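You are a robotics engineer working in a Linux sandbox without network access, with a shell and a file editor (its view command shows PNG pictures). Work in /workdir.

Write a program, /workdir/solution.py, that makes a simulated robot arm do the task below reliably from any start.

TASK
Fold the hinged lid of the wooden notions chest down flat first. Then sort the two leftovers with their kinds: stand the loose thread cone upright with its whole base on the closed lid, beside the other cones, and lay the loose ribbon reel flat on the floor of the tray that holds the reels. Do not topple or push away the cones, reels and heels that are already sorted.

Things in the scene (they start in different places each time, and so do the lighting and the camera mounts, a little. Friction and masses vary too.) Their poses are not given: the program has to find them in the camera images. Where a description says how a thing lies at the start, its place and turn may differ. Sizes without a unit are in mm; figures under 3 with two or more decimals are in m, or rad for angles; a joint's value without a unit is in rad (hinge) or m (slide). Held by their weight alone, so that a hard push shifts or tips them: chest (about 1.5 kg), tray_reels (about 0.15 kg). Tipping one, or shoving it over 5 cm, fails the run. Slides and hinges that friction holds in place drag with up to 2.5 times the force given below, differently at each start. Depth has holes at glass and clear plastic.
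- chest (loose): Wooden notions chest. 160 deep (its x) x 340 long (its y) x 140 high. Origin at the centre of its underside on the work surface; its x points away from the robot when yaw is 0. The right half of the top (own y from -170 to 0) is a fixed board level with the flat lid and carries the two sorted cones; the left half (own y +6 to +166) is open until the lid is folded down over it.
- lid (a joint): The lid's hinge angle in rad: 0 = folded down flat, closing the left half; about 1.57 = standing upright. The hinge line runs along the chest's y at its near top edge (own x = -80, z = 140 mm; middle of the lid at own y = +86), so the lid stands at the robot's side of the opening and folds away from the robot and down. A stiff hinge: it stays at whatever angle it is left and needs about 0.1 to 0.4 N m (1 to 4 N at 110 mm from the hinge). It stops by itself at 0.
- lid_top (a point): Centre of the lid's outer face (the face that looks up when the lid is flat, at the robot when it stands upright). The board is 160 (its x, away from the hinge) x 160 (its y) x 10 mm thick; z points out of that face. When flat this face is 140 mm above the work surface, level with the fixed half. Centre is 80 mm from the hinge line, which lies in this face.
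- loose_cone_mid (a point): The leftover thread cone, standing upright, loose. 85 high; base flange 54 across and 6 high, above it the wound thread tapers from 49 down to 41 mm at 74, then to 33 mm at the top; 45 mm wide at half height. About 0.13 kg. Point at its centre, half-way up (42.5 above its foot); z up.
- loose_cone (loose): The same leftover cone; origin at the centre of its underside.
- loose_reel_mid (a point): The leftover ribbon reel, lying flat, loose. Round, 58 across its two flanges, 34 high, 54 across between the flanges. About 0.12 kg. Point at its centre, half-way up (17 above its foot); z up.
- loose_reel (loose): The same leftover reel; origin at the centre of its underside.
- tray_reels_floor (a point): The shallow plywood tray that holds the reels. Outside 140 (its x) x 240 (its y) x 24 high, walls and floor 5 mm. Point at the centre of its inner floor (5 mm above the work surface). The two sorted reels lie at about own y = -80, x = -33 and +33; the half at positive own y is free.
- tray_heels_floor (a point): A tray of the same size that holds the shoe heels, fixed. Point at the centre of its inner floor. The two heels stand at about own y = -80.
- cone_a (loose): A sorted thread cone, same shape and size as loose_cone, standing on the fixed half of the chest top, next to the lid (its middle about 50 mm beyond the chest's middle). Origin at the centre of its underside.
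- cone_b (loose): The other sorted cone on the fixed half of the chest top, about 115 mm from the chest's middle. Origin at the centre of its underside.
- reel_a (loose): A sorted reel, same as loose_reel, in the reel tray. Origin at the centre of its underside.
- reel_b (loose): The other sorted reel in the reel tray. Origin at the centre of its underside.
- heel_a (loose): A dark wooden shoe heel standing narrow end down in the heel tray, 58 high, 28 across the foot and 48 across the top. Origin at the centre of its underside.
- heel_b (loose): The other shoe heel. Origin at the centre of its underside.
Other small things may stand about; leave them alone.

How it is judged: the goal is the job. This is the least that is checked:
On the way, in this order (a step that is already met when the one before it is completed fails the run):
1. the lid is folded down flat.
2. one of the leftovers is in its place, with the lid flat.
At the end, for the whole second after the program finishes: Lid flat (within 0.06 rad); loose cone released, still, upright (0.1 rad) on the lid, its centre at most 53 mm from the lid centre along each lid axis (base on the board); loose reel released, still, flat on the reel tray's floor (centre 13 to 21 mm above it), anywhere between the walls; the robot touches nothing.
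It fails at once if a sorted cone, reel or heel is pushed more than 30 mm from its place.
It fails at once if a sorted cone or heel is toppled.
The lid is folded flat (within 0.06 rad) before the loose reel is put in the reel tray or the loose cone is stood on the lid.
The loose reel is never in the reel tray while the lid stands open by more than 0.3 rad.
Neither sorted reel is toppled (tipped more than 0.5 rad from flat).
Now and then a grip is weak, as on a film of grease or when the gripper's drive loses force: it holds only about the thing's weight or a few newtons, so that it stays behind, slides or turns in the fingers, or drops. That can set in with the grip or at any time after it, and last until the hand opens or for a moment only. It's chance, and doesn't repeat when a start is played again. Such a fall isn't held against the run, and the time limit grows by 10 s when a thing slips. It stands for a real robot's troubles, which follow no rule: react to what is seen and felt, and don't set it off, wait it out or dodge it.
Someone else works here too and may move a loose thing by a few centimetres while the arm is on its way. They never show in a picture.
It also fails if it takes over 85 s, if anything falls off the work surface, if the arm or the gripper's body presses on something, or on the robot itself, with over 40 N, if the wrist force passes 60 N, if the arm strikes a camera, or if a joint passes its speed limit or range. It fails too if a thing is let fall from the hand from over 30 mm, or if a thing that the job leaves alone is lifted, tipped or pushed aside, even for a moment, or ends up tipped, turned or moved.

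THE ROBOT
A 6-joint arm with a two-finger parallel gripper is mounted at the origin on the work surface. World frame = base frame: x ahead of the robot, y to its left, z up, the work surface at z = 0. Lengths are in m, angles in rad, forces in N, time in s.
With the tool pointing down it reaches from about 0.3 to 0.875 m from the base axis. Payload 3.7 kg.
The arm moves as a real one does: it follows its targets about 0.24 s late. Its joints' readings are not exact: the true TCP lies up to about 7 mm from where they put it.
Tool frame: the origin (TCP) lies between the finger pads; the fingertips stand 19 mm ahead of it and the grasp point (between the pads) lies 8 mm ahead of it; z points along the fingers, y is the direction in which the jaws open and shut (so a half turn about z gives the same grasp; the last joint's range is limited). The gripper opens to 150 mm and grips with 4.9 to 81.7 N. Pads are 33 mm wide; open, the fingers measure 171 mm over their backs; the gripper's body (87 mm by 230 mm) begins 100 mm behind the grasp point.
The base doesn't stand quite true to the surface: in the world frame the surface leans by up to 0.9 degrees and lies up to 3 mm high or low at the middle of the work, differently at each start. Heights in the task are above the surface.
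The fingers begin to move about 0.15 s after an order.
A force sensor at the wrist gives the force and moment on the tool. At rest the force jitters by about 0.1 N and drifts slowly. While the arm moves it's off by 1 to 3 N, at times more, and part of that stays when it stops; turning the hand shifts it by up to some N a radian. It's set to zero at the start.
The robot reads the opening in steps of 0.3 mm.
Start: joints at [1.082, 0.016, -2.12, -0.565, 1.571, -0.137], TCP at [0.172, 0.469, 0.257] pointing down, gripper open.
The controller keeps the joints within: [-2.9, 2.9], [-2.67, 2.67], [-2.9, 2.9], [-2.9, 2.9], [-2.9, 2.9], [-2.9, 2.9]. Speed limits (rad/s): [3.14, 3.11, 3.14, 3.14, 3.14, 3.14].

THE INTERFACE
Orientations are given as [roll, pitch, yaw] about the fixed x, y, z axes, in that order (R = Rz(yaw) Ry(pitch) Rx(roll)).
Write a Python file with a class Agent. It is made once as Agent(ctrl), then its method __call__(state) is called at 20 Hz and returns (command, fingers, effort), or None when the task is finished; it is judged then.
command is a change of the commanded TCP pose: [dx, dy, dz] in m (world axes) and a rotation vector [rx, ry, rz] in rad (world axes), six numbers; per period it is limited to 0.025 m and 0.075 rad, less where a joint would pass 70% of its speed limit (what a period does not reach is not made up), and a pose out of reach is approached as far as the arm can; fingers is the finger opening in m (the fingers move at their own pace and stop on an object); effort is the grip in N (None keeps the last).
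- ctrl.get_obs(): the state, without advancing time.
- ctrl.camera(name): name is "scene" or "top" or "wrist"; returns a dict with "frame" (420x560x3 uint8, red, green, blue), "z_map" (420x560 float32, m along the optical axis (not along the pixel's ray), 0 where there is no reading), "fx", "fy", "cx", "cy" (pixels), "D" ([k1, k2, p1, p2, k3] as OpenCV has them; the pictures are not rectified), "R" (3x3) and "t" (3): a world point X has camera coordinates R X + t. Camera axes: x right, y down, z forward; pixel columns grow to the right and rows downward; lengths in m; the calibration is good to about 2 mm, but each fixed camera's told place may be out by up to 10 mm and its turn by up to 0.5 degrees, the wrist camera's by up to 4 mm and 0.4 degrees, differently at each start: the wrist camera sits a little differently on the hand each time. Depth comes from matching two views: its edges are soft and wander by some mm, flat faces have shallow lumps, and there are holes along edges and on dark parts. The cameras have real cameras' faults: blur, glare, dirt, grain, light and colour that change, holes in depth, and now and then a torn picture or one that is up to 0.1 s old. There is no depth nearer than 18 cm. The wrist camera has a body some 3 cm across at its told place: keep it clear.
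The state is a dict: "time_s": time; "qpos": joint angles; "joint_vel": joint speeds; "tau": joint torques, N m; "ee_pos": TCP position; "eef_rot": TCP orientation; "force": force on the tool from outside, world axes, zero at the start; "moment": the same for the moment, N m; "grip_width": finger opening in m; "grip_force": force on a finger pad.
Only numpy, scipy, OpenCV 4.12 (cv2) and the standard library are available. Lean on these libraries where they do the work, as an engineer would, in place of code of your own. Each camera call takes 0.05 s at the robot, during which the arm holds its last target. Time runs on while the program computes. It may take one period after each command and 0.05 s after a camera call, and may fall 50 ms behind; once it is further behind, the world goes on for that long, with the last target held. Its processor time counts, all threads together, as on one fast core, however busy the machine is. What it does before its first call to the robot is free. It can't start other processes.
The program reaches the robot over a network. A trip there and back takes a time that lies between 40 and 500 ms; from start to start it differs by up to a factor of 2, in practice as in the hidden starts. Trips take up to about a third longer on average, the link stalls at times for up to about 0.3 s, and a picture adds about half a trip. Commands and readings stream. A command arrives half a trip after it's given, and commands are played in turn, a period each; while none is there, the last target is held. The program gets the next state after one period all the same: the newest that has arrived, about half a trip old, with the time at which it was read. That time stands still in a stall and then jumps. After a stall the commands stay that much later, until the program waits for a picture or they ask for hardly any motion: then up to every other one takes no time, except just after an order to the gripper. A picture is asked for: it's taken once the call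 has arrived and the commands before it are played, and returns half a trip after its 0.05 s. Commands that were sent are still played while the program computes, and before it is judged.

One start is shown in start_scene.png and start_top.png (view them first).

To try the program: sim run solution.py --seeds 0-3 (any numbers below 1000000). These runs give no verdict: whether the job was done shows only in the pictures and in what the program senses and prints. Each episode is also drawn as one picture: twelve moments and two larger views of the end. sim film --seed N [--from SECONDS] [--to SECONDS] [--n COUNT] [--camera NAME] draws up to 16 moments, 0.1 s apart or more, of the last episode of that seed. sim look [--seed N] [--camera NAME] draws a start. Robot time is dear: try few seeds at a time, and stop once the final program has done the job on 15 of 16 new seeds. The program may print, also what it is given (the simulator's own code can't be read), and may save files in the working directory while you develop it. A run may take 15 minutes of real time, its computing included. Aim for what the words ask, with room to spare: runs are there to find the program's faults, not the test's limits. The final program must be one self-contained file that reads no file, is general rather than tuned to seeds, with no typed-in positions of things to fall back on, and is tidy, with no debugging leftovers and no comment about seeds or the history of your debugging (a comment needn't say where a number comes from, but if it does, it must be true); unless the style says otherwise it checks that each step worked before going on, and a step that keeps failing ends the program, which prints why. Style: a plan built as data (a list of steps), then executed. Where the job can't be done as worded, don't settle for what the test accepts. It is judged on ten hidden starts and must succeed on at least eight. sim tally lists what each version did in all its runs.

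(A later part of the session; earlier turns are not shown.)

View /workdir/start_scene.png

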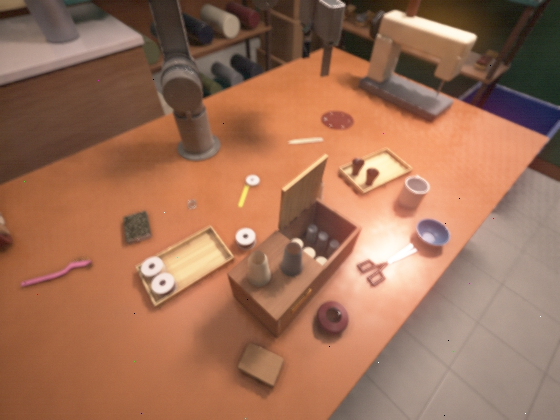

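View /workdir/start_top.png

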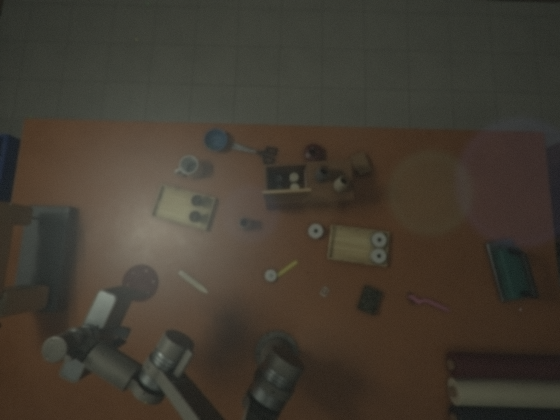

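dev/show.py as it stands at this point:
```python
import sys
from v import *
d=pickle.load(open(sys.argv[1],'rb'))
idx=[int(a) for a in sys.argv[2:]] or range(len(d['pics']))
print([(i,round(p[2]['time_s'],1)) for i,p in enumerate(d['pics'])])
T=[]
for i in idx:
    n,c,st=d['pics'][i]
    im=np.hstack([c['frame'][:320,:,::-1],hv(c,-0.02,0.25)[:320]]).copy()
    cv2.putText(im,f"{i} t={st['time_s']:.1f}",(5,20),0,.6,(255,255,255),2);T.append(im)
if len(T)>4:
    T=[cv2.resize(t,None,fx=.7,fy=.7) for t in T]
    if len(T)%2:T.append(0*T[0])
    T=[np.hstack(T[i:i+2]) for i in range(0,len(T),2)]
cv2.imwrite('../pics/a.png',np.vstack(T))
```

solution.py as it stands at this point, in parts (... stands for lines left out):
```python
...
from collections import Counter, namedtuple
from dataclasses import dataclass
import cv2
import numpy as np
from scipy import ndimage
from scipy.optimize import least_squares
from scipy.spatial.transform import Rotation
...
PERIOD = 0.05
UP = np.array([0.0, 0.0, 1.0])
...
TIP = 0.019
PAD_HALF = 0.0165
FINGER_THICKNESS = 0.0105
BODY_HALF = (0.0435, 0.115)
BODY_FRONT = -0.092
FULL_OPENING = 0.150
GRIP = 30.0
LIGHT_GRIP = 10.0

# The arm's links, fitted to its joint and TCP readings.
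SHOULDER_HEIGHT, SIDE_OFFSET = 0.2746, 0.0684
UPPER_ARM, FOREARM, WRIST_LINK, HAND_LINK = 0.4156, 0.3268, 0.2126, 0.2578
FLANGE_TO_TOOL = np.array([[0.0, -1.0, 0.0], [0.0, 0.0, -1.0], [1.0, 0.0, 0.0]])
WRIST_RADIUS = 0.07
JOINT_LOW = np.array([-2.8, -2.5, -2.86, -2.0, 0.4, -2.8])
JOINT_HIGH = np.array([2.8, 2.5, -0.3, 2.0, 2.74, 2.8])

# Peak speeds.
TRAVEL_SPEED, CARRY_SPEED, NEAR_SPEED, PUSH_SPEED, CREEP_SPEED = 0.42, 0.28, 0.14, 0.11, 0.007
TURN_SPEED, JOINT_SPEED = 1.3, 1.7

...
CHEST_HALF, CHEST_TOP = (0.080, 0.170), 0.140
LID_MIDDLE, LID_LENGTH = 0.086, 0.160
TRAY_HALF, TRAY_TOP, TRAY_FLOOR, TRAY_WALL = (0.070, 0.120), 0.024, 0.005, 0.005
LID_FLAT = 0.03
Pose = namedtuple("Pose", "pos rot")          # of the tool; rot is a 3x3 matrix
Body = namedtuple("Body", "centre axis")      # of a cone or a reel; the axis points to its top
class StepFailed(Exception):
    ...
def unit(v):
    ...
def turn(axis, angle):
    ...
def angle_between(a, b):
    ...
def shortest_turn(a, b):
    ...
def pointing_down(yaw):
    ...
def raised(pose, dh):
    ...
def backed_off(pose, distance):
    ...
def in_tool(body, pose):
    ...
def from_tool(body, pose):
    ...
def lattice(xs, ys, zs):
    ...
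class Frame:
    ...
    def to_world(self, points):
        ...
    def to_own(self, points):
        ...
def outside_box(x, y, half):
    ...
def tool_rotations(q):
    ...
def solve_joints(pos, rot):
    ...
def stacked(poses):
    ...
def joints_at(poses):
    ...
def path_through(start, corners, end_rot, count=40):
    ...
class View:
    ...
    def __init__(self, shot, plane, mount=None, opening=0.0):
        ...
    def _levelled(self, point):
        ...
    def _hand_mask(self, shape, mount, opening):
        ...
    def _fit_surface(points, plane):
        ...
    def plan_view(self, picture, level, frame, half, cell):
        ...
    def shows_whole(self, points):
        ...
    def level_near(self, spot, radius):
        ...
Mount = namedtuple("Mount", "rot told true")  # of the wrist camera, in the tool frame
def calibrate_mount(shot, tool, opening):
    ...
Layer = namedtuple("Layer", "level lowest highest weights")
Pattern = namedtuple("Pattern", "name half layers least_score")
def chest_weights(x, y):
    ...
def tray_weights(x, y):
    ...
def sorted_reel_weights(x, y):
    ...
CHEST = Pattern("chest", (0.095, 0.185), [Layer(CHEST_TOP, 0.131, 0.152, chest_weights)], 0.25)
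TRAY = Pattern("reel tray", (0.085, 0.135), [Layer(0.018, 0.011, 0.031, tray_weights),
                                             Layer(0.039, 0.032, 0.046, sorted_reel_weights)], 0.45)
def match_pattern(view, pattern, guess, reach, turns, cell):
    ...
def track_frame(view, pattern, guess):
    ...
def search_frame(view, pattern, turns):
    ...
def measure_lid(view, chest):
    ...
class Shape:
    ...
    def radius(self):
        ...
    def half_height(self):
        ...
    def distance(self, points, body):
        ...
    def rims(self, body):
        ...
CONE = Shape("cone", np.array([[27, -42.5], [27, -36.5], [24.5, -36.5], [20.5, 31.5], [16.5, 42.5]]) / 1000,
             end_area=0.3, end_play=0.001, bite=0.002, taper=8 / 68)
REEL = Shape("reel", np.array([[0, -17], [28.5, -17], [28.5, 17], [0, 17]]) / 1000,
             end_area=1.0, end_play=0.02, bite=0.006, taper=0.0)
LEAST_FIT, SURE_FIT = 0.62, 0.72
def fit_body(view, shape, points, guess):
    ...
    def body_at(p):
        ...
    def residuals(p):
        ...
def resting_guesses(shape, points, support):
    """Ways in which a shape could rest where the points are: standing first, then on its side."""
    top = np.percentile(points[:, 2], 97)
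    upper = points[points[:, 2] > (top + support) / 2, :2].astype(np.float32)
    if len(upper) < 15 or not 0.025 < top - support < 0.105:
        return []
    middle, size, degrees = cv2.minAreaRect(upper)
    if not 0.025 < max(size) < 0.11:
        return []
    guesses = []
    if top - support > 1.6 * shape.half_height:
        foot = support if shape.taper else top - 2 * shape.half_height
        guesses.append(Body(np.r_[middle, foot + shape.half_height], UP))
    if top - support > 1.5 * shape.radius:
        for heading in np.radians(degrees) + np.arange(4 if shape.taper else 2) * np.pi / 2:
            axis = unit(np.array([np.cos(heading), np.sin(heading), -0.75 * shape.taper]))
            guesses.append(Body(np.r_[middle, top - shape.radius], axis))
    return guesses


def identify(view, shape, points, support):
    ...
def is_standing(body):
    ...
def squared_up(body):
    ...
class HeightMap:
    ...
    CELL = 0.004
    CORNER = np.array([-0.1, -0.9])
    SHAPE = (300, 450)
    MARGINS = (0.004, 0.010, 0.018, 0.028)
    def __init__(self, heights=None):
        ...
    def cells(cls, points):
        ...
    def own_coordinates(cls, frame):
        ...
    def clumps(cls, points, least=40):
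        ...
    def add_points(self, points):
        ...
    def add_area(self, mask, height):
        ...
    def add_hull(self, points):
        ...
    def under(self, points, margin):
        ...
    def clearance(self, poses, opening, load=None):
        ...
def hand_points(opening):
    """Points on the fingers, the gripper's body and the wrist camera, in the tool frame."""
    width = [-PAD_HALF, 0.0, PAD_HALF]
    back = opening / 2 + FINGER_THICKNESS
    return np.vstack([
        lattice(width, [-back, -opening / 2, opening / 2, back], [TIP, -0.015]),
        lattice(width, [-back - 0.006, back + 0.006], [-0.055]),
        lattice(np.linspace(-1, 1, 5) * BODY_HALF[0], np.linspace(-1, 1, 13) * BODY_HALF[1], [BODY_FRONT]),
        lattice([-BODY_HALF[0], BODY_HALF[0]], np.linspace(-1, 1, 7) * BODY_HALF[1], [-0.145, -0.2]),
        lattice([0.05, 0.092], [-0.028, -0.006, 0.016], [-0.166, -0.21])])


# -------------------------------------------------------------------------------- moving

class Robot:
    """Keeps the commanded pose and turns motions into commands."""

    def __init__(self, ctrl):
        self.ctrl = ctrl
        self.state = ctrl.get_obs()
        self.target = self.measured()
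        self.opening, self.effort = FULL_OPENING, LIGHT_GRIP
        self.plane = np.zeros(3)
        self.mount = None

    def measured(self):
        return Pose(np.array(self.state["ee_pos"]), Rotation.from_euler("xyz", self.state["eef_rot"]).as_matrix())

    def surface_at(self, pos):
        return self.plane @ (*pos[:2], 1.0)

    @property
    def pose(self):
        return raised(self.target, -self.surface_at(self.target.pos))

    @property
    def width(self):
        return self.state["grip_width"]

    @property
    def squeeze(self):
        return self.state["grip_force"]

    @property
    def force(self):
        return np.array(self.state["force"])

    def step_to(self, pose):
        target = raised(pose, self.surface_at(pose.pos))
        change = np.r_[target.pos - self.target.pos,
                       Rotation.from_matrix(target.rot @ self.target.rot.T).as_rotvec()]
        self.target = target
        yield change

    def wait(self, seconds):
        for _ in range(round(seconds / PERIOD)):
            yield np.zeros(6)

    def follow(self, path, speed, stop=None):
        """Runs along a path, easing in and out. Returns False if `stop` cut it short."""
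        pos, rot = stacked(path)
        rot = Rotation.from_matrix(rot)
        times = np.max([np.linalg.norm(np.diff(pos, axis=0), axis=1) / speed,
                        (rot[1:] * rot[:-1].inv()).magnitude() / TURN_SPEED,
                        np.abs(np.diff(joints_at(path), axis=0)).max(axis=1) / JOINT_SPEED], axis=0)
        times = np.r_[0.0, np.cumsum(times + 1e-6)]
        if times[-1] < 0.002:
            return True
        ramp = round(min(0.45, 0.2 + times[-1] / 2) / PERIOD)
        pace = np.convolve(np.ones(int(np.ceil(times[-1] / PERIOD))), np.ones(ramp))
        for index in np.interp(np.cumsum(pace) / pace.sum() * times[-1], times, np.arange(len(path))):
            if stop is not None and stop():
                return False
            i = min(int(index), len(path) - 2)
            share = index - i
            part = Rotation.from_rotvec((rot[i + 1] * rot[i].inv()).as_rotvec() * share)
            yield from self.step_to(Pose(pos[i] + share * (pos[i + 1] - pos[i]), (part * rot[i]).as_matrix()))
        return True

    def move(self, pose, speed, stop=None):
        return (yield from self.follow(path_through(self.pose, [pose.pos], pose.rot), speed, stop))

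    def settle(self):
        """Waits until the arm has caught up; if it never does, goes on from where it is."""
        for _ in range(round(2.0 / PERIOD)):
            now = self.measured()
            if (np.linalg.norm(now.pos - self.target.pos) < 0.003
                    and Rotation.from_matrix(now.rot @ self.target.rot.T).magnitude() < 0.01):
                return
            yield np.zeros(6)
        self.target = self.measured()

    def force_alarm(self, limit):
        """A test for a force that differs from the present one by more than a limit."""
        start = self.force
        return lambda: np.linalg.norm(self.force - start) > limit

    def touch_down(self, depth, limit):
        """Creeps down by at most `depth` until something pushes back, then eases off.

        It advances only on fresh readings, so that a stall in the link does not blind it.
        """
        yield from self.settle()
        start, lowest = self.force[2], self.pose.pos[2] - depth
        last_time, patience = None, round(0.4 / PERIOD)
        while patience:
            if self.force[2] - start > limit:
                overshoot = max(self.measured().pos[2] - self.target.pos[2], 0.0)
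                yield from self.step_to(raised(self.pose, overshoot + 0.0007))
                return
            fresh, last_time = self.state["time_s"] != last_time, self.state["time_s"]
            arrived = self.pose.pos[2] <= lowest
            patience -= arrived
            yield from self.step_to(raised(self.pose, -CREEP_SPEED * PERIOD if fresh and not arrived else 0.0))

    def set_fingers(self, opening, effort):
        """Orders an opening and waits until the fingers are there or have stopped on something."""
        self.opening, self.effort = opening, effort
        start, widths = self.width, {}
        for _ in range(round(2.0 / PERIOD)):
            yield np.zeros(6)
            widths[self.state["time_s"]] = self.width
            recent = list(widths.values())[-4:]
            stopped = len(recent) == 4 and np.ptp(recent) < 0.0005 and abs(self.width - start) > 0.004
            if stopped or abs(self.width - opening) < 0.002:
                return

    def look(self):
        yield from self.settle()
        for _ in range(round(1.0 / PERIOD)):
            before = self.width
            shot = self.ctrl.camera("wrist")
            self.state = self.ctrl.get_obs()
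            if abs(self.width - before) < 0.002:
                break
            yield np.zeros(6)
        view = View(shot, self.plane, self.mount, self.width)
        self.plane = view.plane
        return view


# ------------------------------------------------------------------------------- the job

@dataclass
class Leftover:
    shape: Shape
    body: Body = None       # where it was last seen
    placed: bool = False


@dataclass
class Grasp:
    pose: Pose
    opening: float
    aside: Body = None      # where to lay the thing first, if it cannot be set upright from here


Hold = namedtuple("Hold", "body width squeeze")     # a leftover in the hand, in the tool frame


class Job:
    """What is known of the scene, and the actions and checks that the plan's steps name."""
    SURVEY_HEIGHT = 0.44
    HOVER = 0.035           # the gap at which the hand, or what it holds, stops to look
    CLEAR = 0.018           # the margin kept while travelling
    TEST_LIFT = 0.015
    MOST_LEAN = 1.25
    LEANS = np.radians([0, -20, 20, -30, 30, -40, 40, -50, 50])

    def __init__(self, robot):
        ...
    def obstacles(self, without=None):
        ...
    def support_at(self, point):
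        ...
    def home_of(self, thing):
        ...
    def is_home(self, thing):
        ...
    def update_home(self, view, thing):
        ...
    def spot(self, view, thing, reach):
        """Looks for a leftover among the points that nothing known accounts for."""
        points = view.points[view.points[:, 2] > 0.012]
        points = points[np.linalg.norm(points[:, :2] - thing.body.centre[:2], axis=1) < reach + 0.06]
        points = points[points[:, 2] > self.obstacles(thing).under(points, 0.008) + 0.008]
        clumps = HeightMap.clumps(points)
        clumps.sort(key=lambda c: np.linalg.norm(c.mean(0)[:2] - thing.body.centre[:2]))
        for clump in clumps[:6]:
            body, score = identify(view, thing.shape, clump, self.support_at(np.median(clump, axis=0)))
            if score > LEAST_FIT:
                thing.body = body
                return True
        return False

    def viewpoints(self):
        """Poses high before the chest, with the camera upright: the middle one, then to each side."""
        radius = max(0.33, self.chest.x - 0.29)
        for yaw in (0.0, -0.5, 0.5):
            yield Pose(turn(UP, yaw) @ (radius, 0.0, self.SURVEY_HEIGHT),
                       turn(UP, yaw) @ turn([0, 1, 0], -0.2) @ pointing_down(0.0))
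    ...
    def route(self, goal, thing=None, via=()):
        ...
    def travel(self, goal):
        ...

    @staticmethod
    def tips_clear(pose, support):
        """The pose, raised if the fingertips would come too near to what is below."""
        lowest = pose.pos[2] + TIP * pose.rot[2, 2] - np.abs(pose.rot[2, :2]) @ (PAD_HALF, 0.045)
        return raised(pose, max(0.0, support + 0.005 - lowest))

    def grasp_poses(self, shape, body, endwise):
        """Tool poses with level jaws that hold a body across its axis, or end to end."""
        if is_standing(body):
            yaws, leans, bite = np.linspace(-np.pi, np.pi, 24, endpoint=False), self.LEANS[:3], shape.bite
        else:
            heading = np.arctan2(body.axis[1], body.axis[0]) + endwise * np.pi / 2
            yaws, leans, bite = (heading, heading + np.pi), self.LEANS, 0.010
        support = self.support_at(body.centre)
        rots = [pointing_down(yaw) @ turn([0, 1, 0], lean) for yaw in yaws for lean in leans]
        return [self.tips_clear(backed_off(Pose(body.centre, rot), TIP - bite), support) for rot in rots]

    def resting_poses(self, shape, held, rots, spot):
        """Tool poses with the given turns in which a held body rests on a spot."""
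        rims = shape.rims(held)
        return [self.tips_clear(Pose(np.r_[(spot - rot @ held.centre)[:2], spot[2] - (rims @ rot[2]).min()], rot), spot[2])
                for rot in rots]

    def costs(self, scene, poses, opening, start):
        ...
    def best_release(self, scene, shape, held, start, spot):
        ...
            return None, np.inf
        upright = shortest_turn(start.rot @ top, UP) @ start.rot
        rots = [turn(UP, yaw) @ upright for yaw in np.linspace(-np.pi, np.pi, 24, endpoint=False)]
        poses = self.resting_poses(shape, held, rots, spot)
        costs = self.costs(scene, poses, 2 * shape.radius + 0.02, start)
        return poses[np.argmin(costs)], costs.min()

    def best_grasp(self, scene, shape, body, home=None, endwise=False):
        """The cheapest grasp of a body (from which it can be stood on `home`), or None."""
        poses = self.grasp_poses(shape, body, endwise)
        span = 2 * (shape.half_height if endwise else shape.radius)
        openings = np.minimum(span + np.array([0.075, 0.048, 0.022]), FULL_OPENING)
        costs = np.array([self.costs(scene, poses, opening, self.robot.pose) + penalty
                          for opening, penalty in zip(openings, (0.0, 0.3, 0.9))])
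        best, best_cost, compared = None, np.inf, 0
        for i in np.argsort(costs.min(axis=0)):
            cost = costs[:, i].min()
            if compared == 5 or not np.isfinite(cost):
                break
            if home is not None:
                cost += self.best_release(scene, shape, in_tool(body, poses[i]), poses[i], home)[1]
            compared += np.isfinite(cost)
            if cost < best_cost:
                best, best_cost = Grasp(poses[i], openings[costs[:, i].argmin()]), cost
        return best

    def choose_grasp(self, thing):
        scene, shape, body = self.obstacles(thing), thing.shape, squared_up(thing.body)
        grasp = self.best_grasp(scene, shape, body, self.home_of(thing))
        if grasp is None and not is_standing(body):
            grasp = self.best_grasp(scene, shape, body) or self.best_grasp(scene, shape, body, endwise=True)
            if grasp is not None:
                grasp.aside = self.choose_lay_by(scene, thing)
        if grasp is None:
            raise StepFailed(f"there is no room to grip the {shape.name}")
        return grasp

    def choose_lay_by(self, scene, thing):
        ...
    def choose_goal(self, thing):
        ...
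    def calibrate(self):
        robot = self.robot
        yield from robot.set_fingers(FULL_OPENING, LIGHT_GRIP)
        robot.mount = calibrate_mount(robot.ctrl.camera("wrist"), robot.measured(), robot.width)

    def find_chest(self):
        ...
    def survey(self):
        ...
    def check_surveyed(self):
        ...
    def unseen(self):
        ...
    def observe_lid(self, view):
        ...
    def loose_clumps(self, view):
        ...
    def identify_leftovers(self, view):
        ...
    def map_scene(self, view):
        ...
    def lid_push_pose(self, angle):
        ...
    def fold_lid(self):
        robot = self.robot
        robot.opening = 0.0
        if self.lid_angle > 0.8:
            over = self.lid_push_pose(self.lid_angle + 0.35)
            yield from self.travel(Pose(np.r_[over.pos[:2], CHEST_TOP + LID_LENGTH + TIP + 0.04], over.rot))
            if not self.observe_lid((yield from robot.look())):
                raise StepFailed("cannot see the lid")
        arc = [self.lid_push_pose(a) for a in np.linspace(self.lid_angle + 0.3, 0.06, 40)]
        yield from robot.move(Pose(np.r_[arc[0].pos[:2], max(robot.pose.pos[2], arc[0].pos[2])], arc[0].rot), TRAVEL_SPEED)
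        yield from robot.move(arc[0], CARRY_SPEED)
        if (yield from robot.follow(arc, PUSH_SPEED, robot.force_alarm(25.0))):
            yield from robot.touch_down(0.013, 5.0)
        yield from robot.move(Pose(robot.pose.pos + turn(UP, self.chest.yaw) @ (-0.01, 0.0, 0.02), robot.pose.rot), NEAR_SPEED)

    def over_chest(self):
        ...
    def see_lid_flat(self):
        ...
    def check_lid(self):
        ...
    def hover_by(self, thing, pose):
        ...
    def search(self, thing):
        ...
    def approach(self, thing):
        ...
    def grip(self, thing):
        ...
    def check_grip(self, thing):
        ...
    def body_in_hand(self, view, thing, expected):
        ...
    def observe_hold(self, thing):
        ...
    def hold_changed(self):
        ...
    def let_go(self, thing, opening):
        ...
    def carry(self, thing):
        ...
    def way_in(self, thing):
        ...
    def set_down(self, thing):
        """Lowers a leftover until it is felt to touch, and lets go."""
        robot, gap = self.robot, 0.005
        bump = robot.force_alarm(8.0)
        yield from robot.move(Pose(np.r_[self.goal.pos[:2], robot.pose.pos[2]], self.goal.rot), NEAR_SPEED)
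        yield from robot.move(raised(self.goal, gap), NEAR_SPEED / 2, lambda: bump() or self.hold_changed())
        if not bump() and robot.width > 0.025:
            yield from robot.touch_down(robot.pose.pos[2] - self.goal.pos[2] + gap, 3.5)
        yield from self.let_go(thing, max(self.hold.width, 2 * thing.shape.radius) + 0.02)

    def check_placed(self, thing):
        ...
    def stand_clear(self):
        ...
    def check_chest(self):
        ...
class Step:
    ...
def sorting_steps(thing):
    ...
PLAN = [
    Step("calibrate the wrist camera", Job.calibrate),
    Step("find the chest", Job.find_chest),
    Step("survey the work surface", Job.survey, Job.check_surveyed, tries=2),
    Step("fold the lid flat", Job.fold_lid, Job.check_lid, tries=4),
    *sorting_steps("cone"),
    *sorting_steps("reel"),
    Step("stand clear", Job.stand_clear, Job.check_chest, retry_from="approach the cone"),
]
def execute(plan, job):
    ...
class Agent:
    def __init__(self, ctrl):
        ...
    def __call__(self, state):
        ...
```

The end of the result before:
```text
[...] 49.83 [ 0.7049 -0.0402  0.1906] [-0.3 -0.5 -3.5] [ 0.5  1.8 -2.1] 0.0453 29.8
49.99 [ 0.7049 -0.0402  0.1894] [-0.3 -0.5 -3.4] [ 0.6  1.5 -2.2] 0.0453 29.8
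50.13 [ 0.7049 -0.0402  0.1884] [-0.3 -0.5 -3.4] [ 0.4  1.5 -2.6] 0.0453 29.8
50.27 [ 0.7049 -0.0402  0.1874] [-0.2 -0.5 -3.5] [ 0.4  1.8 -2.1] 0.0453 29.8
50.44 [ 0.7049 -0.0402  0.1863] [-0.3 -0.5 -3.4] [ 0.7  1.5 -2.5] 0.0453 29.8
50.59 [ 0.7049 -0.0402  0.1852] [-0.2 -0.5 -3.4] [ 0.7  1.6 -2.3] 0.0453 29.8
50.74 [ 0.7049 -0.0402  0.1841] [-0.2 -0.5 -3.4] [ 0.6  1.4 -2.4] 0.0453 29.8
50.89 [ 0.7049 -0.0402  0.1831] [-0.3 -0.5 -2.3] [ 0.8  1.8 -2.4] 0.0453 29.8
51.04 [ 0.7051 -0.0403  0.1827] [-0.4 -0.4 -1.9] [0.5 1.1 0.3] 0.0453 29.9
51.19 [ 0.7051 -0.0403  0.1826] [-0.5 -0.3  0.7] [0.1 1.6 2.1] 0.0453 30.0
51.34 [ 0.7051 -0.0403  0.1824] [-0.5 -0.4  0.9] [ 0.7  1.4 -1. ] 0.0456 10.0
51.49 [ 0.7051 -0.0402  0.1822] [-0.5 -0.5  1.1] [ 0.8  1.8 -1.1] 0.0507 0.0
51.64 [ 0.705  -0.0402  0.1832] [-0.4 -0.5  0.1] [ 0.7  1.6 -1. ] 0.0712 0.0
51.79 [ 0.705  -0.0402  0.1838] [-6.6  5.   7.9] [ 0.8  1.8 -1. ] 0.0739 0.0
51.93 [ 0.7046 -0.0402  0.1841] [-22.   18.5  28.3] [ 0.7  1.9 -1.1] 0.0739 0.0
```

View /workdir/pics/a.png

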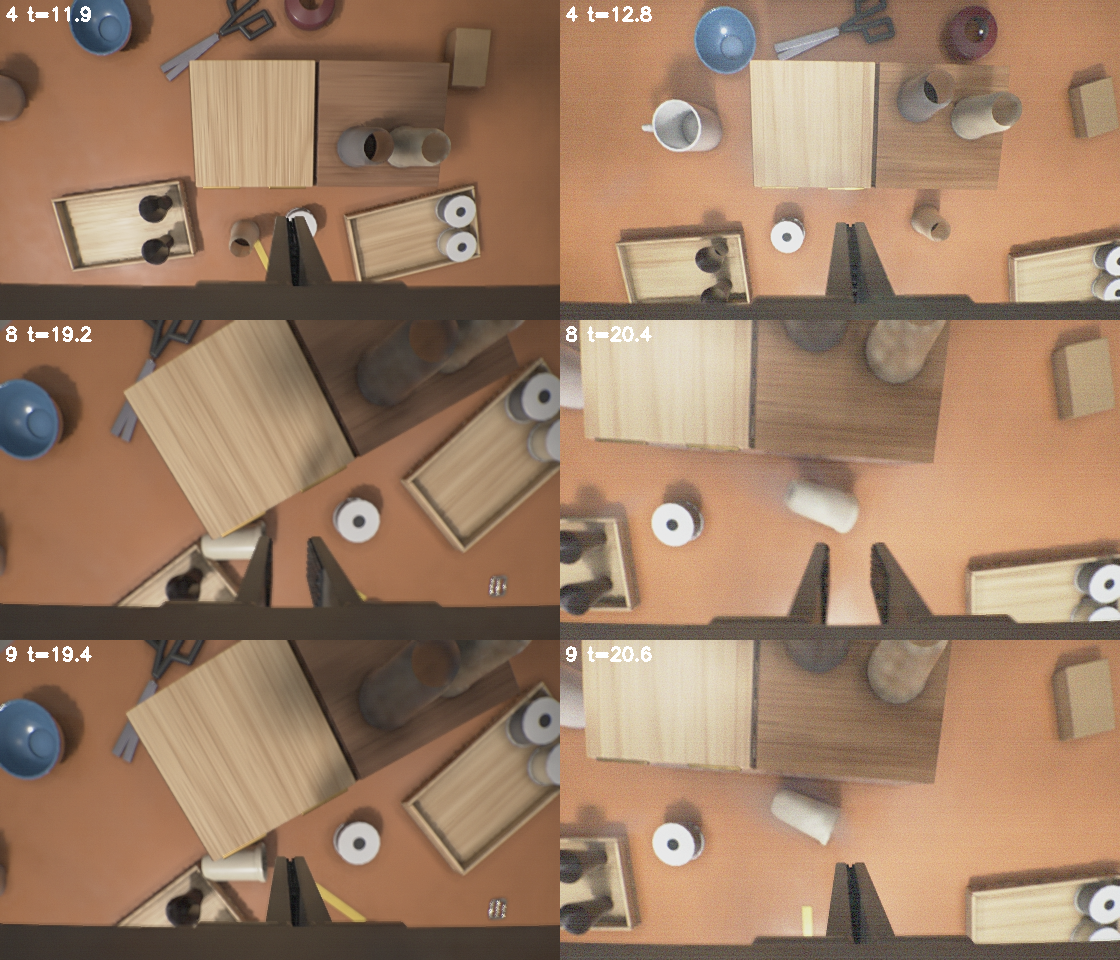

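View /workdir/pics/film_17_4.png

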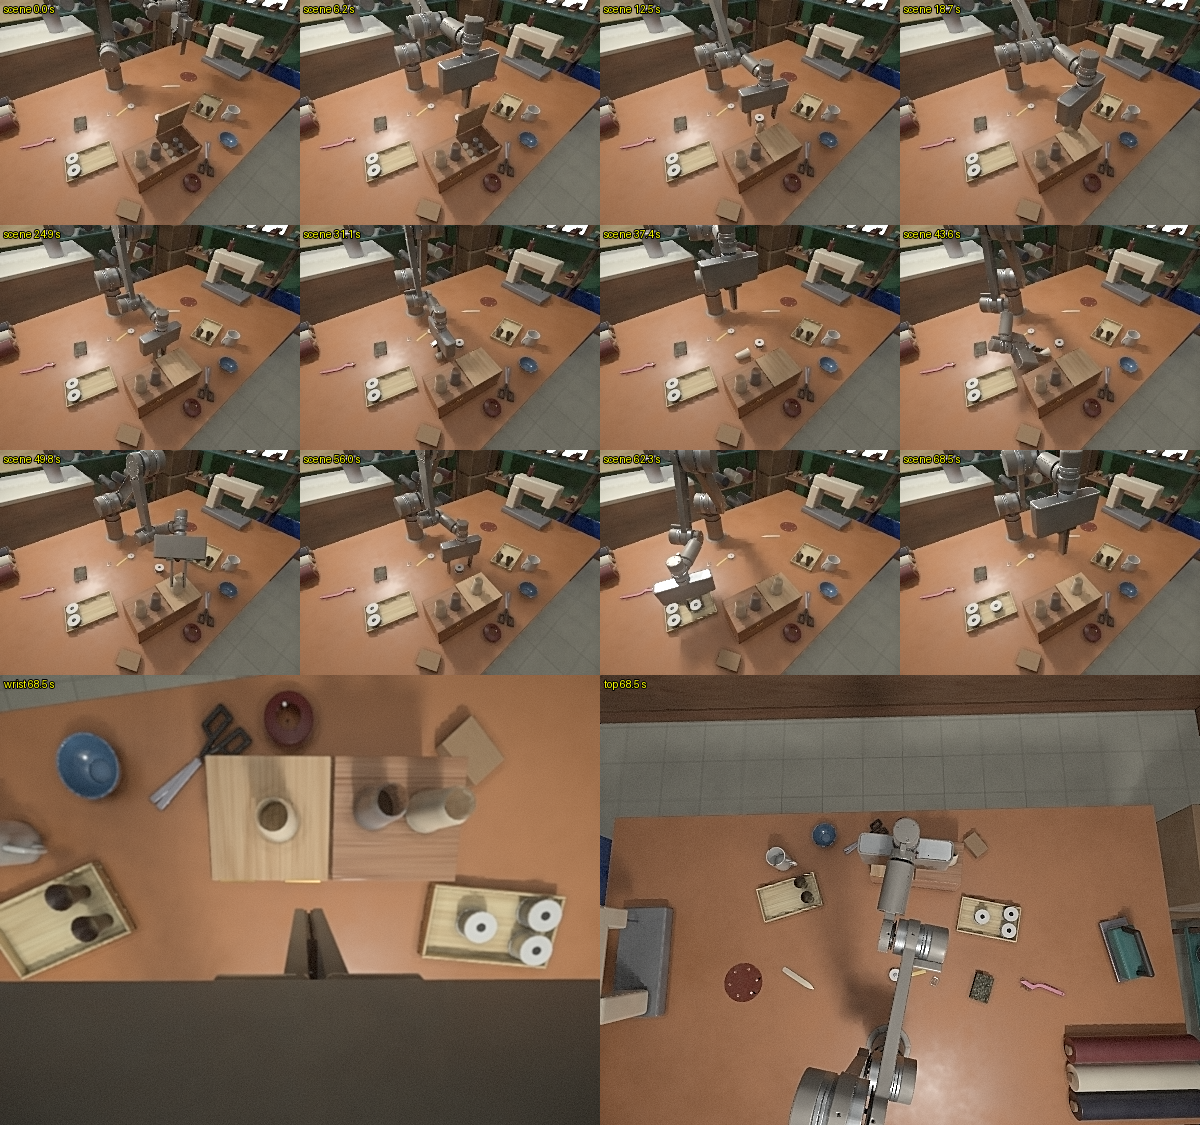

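```bash
cd /workdir/dev; cp ../solution.py v2.py; cat > replay.py <<'E'
import sys,pickle,numpy as np
sys.path.insert(0,'/workdir')
np.set_printoptions(precision=3,suppress=True,linewidth=200)
def replay(S,f,until):
    d=pickle.load(open(f,'rb'))
    class C:
        i=0; st=d['log'][0][0]
        def get_obs(s): return s.st
        def camera(s,n):
            _,p,s.st=d['pics'][s.i]; s.i+=1; return p
    r=S.Robot(C()); J=S.Job(r); g=S.execute(S.PLAN,J)
    for st,_,_ in d['log']:
        r.state=st
        if st['time_s']>until or next(g,None) is None: break
    r.ctrl=None
    return J
if __name__=='__main__':
    import v2 as S
    for n,f,u in (('j5','r1698853',99),('j6','r1699260',99),('j4','r1709935',33.5)):
        J=replay(S,f'data/{f}.pkl',u); pickle.dump(J,open(f'data/{n}.job','wb'))
E
python3 replay.py; cat > t2.py <<'E'
from replay import *
import v2 as S, cv2
ims=[]
for n in('j5','j6'):
    J=pickle.load(open(f'data/{n}.job','rb'));t=J.leftovers['cone'];sc=J.obstacles(t)
    print(J.chest.to_own(t.body.centre))
    im=cv2.applyColorMap(np.uint8(sc.heights/0.25*255),cv2.COLORMAP_TURBO)
    im[sc.cells(t.shape.rims(t.body))]=255;ims.append(cv2.resize(im[90:260,80:370][::-1,::-1],None,fx=4,fy=4,interpolation=0))
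    for p in J.grasp_poses(S.CONE,t.body,True):
        q,o,i=S.solve_joints(*S.stacked([p]));pts=S.hand_points(0.107)@p.rot.T+p.pos
        b=sc.under(pts,0.004);bad=(pts[:,2]<b+0.0024)&(b>0)
        print(p.rot[:,2],p.rot[:,0],q[0],i[0],sc.clearance([p,S.raised(p,.08),S.backed_off(p,.08)],0.107),S.hand_points(0.107)[bad][:2].tolist())
cv2.imwrite('../pics/b.png',np.vstack(ims))
E
python3 t2.py; python3 show.py data/r1709935.pkl 17 18 19 20
```

View /workdir/pics/b.png

View /workdir/pics/a.png

```text
19.4 s: 'carry the cone' failed: the cone dropped from the hand
19.5 s: 'approach the cone' failed: there is no room to grip the cone
19.8 s: 'approach the cone' failed: there is no room to grip the cone
20.0 s: 'approach the cone' failed: there is no room to grip the cone
Giving up: 'approach the cone' failed 3 times.
20.6 s: 'carry the cone' failed: the cone dropped from the hand
20.8 s: 'approach the cone' failed: there is no room to grip the cone
21.0 s: 'approach the cone' failed: there is no room to grip the cone
21.2 s: 'approach the cone' failed: there is no room to grip the cone
Giving up: 'approach the cone' failed 3 times.
18.7 s: 'carry the cone' failed: the cone dropped from the hand
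32.5 s: 'set the cone down' failed: the cone is not yet in its place
[-0.109  0.185  0.023]
[ 0.  0. -1.] [-0.876  0.482  0.   ] [ 0.103  0.646 -2.25  -1.326  1.571 -2.535] [0.321 0.102 0.289] [0.    0.028 0.028] [[0.0, 0.0535, 0.019], [0.0165, 0.0535, 0.019]]
[ 0.3   -0.165 -0.94 ] [-0.823  0.453 -0.342] [ 0.213  0.877 -2.409 -1.983  1.344 -2.456] [0.252 0.124 0.217] [0.    0.028 0.028] [[0.0, 0.0535, 0.019], [0.0165, 0.0535, 0.019]]
[-0.3    0.165 -0.94 ] [-0.823  0.453  0.342] [ 0.019  0.611 -1.975 -0.71   1.742 -2.646] [0.409 0.076 0.337] [0.    0.028 0.004] [[0.0, 0.0535, 0.019], [0.0165, 0.0535, 0.019]]
[ 0.438 -0.241 -0.866] [-0.759  0.418 -0.5  ] [ 0.275  1.048 -2.423 -2.291  1.212 -2.435] [0.226 0.135 0.173] [0. 0. 0.] [[0.0, 0.0535, 0.019], [0.0165, 0.0535, 0.019]]
[-0.438  0.241 -0.866] [-0.759  0.418  0.5  ] [-0.014  0.655 -1.806 -0.419  1.808 -2.709] [0.46  0.062 0.35 ] [0.    0.018 0.   ] [[0.0, 0.0535, 0.019], [0.0165, 0.0535, 0.019]]
[ 0.563 -0.31  -0.766] [-0.671  0.369 -0.643] [ 0.337  1.225 -2.385 -2.55   1.071 -2.434] [0.207 0.145 0.124] [0. 0. 0.] [[0.0165, 0.0535, 0.019], [0.0165, 0.0535, -0.015]]
[-0.563  0.31  -0.766] [-0.671  0.369  0.643] [-0.04   0.73  -1.617 -0.133  1.862 -2.776] [0.513 0.048 0.355] [0.   0.01 0.  ] [[0.0, 0.0535, 0.019], [0.0, 0.064, 0.019]]
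[ 0.671 -0.369 -0.643] [-0.563  0.31  -0.766] [ 0.397  1.39  -2.292 -2.748  0.927 -2.46 ] [0.196 0.156 0.069] [0. 0. 0.] [[0.0165, 0.0535, 0.019], [0.0165, 0.0535, -0.015]]
[-0.671  0.369 -0.643] [-0.563  0.31   0.766] [-0.061  0.833 -1.407  0.153  1.905 -2.846] [0.567 0.034 0.351] [0. 0. 0.] [[-0.0165, 0.0535, 0.019], [0.0, 0.0535, 0.019]]
[-0. -0. -1.] [ 0.876 -0.482  0.   ] [ 0.103  0.646 -2.25  -1.326  1.571  0.606] [0.321 0.102 0.289] [0.    0.028 0.028] [[-0.0165, -0.064, 0.019], [0.0, -0.064, 0.019]]
[-0.3    0.165 -0.94 ] [ 0.823 -0.453 -0.342] [ 0.019  0.611 -1.975 -0.71   1.742  0.495] [0.409 0.076 0.337] [0.    0.028 0.004] [[0.0, -0.064, 0.019], [-0.0165, -0.0535, 0.019]]
[ 0.3   -0.165 -0.94 ] [ 0.823 -0.453  0.342] [ 0.213  0.877 -2.409 -1.983  1.344  0.686] [0.252 0.124 0.217] [0.    0.028 0.028] [[-0.0165, -0.064, 0.019], [0.0, -0.064, 0.019]]
[-0.438  0.241 -0.866] [ 0.759 -0.418 -0.5  ] [-0.014  0.655 -1.806 -0.419  1.808  0.432] [0.46  0.062 0.35 ] [0.    0.018 0.   ] [[0.0, -0.064, 0.019], [-0.0165, -0.0535, 0.019]]
[ 0.438 -0.241 -0.866] [ 0.759 -0.418  0.5  ] [ 0.275  1.048 -2.423 -2.291  1.212  0.706] [0.226 0.135 0.173] [0. 0. 0.] [[-0.0165, -0.064, 0.019], [-0.0165, -0.064, -0.015]]
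[-0.563  0.31  -0.766] [ 0.671 -0.369 -0.643] [-0.04   0.73  -1.617 -0.133  1.862  0.365] [0.513 0.048 0.355] [0.   0.01 0.  ] [[0.0, -0.064, 0.019], [0.0, -0.0535, 0.019]]
[ 0.563 -0.31  -0.766] [ 0.671 -0.369  0.643] [ 0.337  1.225 -2.385 -2.55   1.071  0.708] [0.207 0.145 0.124] [0. 0. 0.] [[-0.0165, -0.064, 0.019], [-0.0165, -0.064, -0.015]]
[-0.671  0.369 -0.643] [ 0.563 -0.31  -0.766] [-0.061  0.833 -1.407  0.153  1.905  0.296] [0.567 0.034 0.351] [0. 0. 0.] [[0.0, -0.064, 0.019], [0.0165, -0.064, 0.019]]
[ 0.671 -0.369 -0.643] [ 0.563 -0.31   0.766] [ 0.397  1.39  -2.292 -2.748  0.927  0.681] [0.196 0.156 0.069] [0. 0. 0.] [[-0.0165, -0.064, 0.019], [-0.0165, -0.064, -0.015]]
[-0.131 -0.03   0.023]
[ 0.  0. -1.] [-0.935  0.354  0.   ] [-0.053  0.654 -2.221 -1.304  1.571 -2.833] [0.342 0.05  0.289] [0. 0. 0.] [[-0.0435, 0.01916666666666665, -0.092], [-0.0435, 0.03833333333333332, -0.092]]
[ 0.32  -0.121 -0.94 ] [-0.879  0.332 -0.342] [ 0.006  0.923 -2.414 -2.093  1.447 -2.794] [0.268 0.07  0.205] [0.    0.01  0.028] []
[-0.32   0.121 -0.94 ] [-0.879  0.332  0.342] [-0.096  0.633 -1.889 -0.614  1.661 -2.892] [0.44  0.026 0.344] [0. 0. 0.] [[-0.0165, 0.07, -0.055], [-0.0435, -0.0575, -0.092]]
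[ 0.468 -0.177 -0.866] [-0.81   0.306 -0.5  ] [ 0.042  1.125 -2.425 -2.468  1.373 -2.788] [0.242 0.079 0.154] [0. 0. 0.] []
[-0.468  0.177 -0.866] [-0.81   0.306  0.5  ] [-0.113  0.692 -1.69  -0.302  1.694 -2.925] [0.495 0.013 0.357] [0. 0. 0.] [[-0.0165, 0.07, -0.055], [0.0, 0.07, -0.055]]
[ 0.601 -0.227 -0.766] [-0.717  0.271 -0.643] [ 0.079  1.321 -2.373 -2.772  1.293 -2.795] [0.225 0.086 0.099] [0. 0. 0.] []
[-0.601  0.227 -0.766] [-0.717  0.271  0.643] [-0.126  0.785 -1.47   0.     1.721 -2.96 ] [ 0.551 -0.001  0.362] [0. 0. 0.] [[-0.0165, 0.07, -0.055], [0.0, 0.07, -0.055]]
[ 0.717 -0.271 -0.643] [-0.601  0.227 -0.766] [ 0.117  1.487 -2.262 -2.992  1.211 -2.82 ] [0.218 0.094 0.041] [0. 0. 0.] []
[-0.717  0.271 -0.643] [-0.601  0.227  0.766] [-0.136  0.908 -1.223  0.3    1.743 -2.995] [ 0.608 -0.014  0.357] [0. 0. 0.] [[-0.0165, 0.064, -0.015], [-0.0165, 0.07, -0.055]]
[-0. -0. -1.] [ 0.935 -0.354  0.   ] [-0.053  0.654 -2.221 -1.304  1.571  0.309] [0.342 0.05  0.289] [0.   0.01 0.01] [[0.02175, -0.115, -0.092], [0.0435, -0.115, -0.092]]
[-0.32   0.121 -0.94 ] [ 0.879 -0.332 -0.342] [-0.096  0.633 -1.889 -0.614  1.661  0.25 ] [0.44  0.026 0.344] [0.   0.01 0.  ] [[0.0165, -0.07, -0.055], [-0.02175, -0.115, -0.092]]
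[ 0.32  -0.121 -0.94 ] [ 0.879 -0.332  0.342] [ 0.006  0.923 -2.414 -2.093  1.447  0.348] [0.268 0.07  0.205] [0.    0.01  0.028] []
[-0.468  0.177 -0.866] [ 0.81  -0.306 -0.5  ] [-0.113  0.692 -1.69  -0.302  1.694  0.217] [0.495 0.013 0.357] [0. 0. 0.] [[0.0, -0.07, -0.055], [0.0165, -0.07, -0.055]]
[ 0.468 -0.177 -0.866] [ 0.81  -0.306  0.5  ] [ 0.042  1.125 -2.425 -2.468  1.373  0.354] [0.242 0.079 0.154] [0. 0. 0.] []
[-0.601  0.227 -0.766] [ 0.717 -0.271 -0.643] [-0.126  0.785 -1.47   0.     1.721  0.182] [ 0.551 -0.001  0.362] [0. 0. 0.] [[-0.0165, -0.07, -0.055], [0.0, -0.07, -0.055]]
[ 0.601 -0.227 -0.766] [ 0.717 -0.271  0.643] [ 0.079  1.321 -2.373 -2.772  1.293  0.347] [0.225 0.086 0.099] [0. 0. 0.] []
[-0.717  0.271 -0.643] [ 0.601 -0.227 -0.766] [-0.136  0.908 -1.223  0.3    1.743  0.146] [ 0.608 -0.014  0.357] [0. 0. 0.] [[0.0165, -0.064, -0.015], [-0.0165, -0.07, -0.055]]
[ 0.717 -0.271 -0.643] [ 0.601 -0.227  0.766] [ 0.117  1.487 -2.262 -2.992  1.211  0.322] [0.218 0.094 0.041] [0. 0. 0.] []
[(0, 0.2), (1, 0.3), (2, 3.1), (3, 4.8), (4, 10.9), (5, 12.7), (6, 14.4), (7, 16.1), (8, 18.5), (9, 18.7), (10, 18.9), (11, 20.5), (12, 22.4), (13, 24.0), (14, 25.7), (15, 28.4), (16, 32.5), (17, 32.7), (18, 35.3), (19, 37.8), (20, 40.5), (21, 42.4), (22, 44.0), (23, 47.7), (24, 52.9), (25, 54.7), (26, 56.2), (27, 57.9), (28, 60.9), (29, 64.9), (30, 67.0)]
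```

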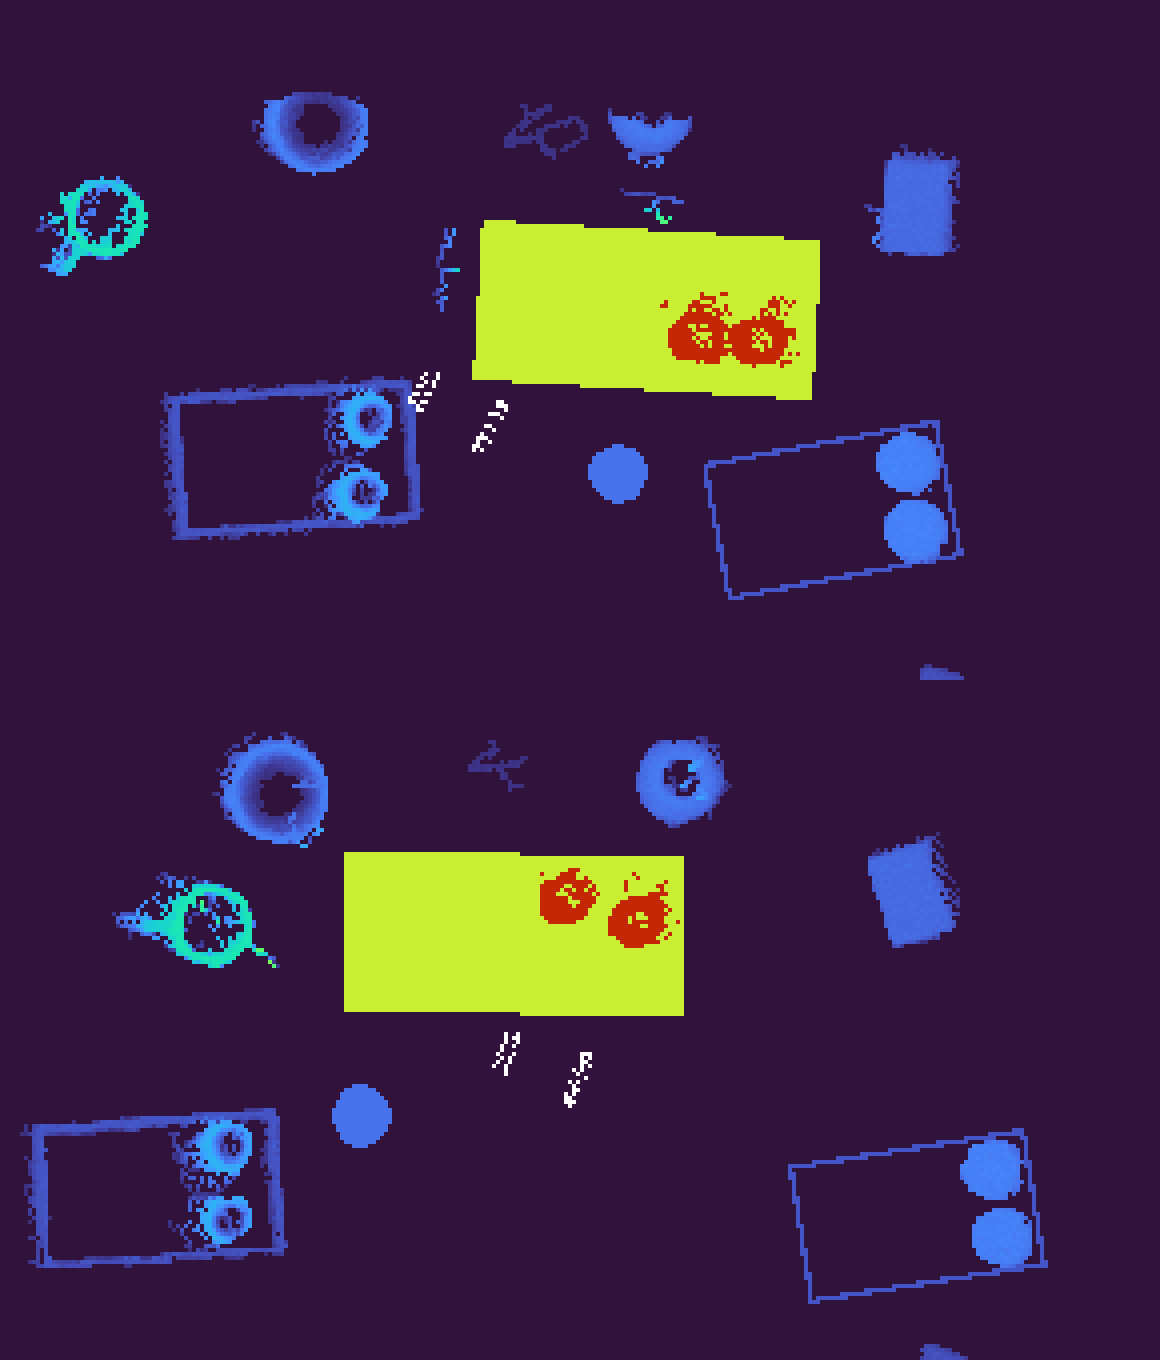

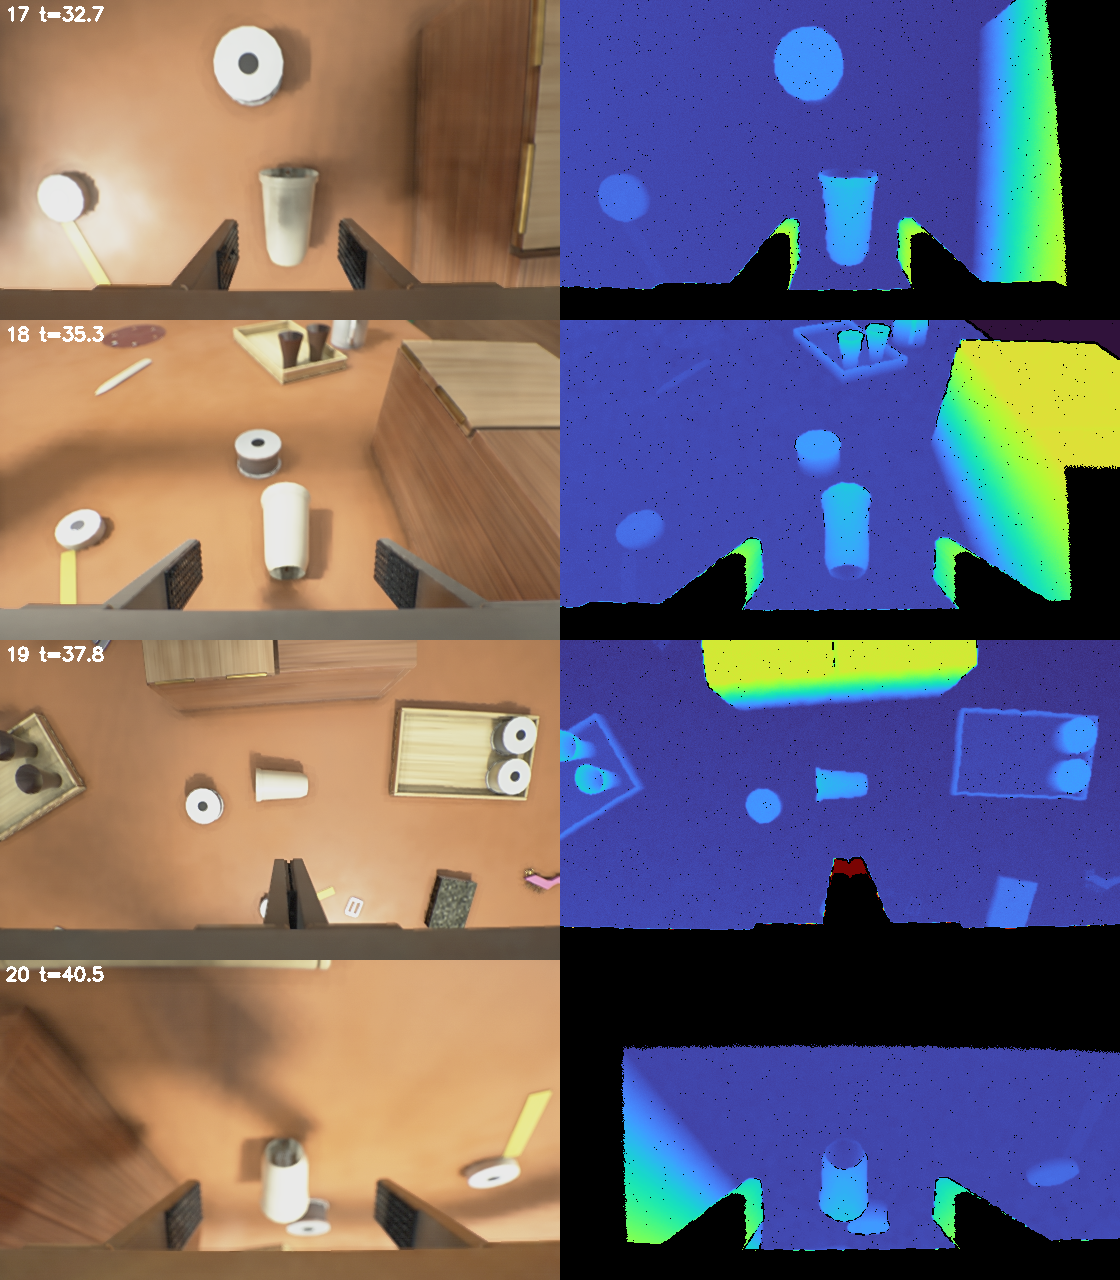

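```bash
cd /workdir; python3 - <<'E'
s=open('solution.py').read()
def rep(a,b):
    global s
    assert s.count(a)==1,a
    s=s.replace(a,b)
def between(a,b,new):
    global s
    i=s.index(a);j=s.index(b,i)
    s=s[:i]+new+s[j:]
rep("-2.86, -2.0, 0.4","-2.86, -2.2, 0.4")
rep("    LEANS = np.radians([0, -20, 20, -30, 30, -40, 40, -50, 50])\n","")
between("    def grasp_poses","    def resting_poses",'''    def grasp_poses(self, shape, body, endwise, shift):
        """Tool poses with level jaws that hold a body across its axis, or end to end."""
        if is_standing(body):
            yaws, leans, bite = np.arange(0, 360, 15), (0, -15, 15), shape.bite
        else:
            heading = np.degrees(np.arctan2(body.axis[1], body.axis[0])) + 90 * endwise
            yaws, leans, bite = (heading, heading + 180), np.arange(-48, 49, 8), 0.010
        rots = [pointing_down(yaw) @ turn([0, 1, 0], lean) for yaw in np.radians(yaws) for lean in np.radians(leans)]
        point, support = body.centre + shift * body.axis, self.support_at(body.centre)
        return [self.tips_clear(backed_off(Pose(point, rot), TIP - bite), support) for rot in rots]

''')
rep('''home=None, endwise=False):''','''home=None, endwise=False, shift=0.0):''')
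rep("self.grasp_poses(shape, body, endwise)","self.grasp_poses(shape, body, endwise, shift)")
rep("[0.075, 0.048, 0.022]","[0.075, 0.044, 0.016]")
rep('''            grasp = self.best_grasp(scene, shape, body) or self.best_grasp(scene, shape, body, endwise=True)
''','''            grasp = (self.best_grasp(scene, shape, body)
                     or self.best_grasp(scene, shape, body, endwise=True)
                     or self.best_grasp(scene, shape, body, shift=0.6 * shape.half_height)
                     or self.best_grasp(scene, shape, body, shift=-0.6 * shape.half_height))
''')
rep("if not 0.025 < max(size) < 0.11:","if not 0.025 < max(size) < 0.125:")
rep('''                thing.body = body
                return True
        return False
''','''                thing.body = body
                return True
        points = points[thing.shape.distance(points, thing.body) < 0.02]
        if len(points) > 150:
            body, score = fit_body(view, thing.shape, points, thing.body)
            if score > SURE_FIT:
                thing.body = body
                return True
        return False
''')
rep('''        """Looks for a leftover among the points that nothing known accounts for."""''','''        """Looks for a leftover among the points that nothing known accounts for.

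        Clumps are tried nearest first; in case it has merged with another, so is its last place.
        """''')
rep("self.goal.pos[2] + gap, 3.5)","self.goal.pos[2] + 0.008, 3.5)")
rep('''        robot, gap = self.robot, 0.005
''','''        robot = self.robot
''')
rep("raised(self.goal, gap)","raised(self.goal, 0.005)")
open('solution.py','w').write(s)
E
cd dev; cat > t3.py <<'E'
from replay import *
import solution as S,time
sys.modules['v2']=S
for n in('j5','j6','j4'):
    J=pickle.load(open(f'data/{n}.job','rb'));t=J.leftovers['cone'];t0=time.time()
    try: g=J.choose_grasp(t);print(g.pose.pos,g.pose.rot[:,2],g.pose.rot[:,1],g.opening,g.aside,time.time()-t0)
    except S.StepFailed as e: print(e,time.time()-t0)
d=pickle.load(open('data/r1709935.pkl','rb'))
v=S.View(d['pics'][18][1],J.robot.plane,J.robot.mount,0.129);print(J.spot(v,t,0.12),t.body)
# share of random fallen poses in front of the chest that can be gripped
rng=np.random.default_rng(0)
for n in('j5','j6','j4'):
    J=pickle.load(open(f'data/{n}.job','rb'));t=J.leftovers['cone'];sc=J.obstacles(t);res=[];tm=[]
    while len(res)<40:
        h=rng.uniform(-3.14,3.14);b=S.Body(J.chest.to_world([rng.uniform(-.24,-.1),rng.uniform(-.15,.2),.023]),S.unit(np.array([np.cos(h),np.sin(h),-.09])))
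        pts=np.vstack([S.CONE.rims(b),S.CONE.rims(b)*.5+.5*b.centre])
        if sc.heights[sc.cells(pts)].max()>0: continue
        t.body=b;t0=time.time()
        try: g=J.choose_grasp(t);res.append('aside' if g.aside else 'direct')
        except S.StepFailed as e: res.append(str(e)[9:20]);print(J.chest.to_own(b.centre),round(h-J.chest.yaw,2),e)
        tm.append(time.time()-t0)
    print(S.Counter(res),max(tm))
E
python3 t3.py
```

```text
there is no room to grip the cone 0.13800430297851562
there is no room to grip the cone 0.1545848846435547
[ 0.49  -0.096  0.03 ] [ 0.115  0.632 -0.766] [ 0.984 -0.18   0.   ] 0.129 None 0.11438941955566406
True Body(centre=array([ 0.494, -0.08 ,  0.024]), axis=array([-0.191, -0.977, -0.094]))
[-0.157 -0.038  0.023] 3.06 there is no room to grip the cone
[-0.159 -0.081  0.023] -2.5 there is no room to grip the cone
[-0.128 -0.071  0.023] -1.06 there is no room to grip the cone
[-0.216 -0.013  0.023] -0.88 there is no room to grip the cone
Counter({'aside': 35, 'no room to ': 4, 'direct': 1}) 0.23532843589782715
Counter({'aside': 33, 'direct': 7}) 0.7350058555603027
[-0.141 -0.069  0.023] -0.66 there is no room to grip the cone
Counter({'aside': 34, 'direct': 5, 'no room to ': 1}) 0.431621789932251
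```

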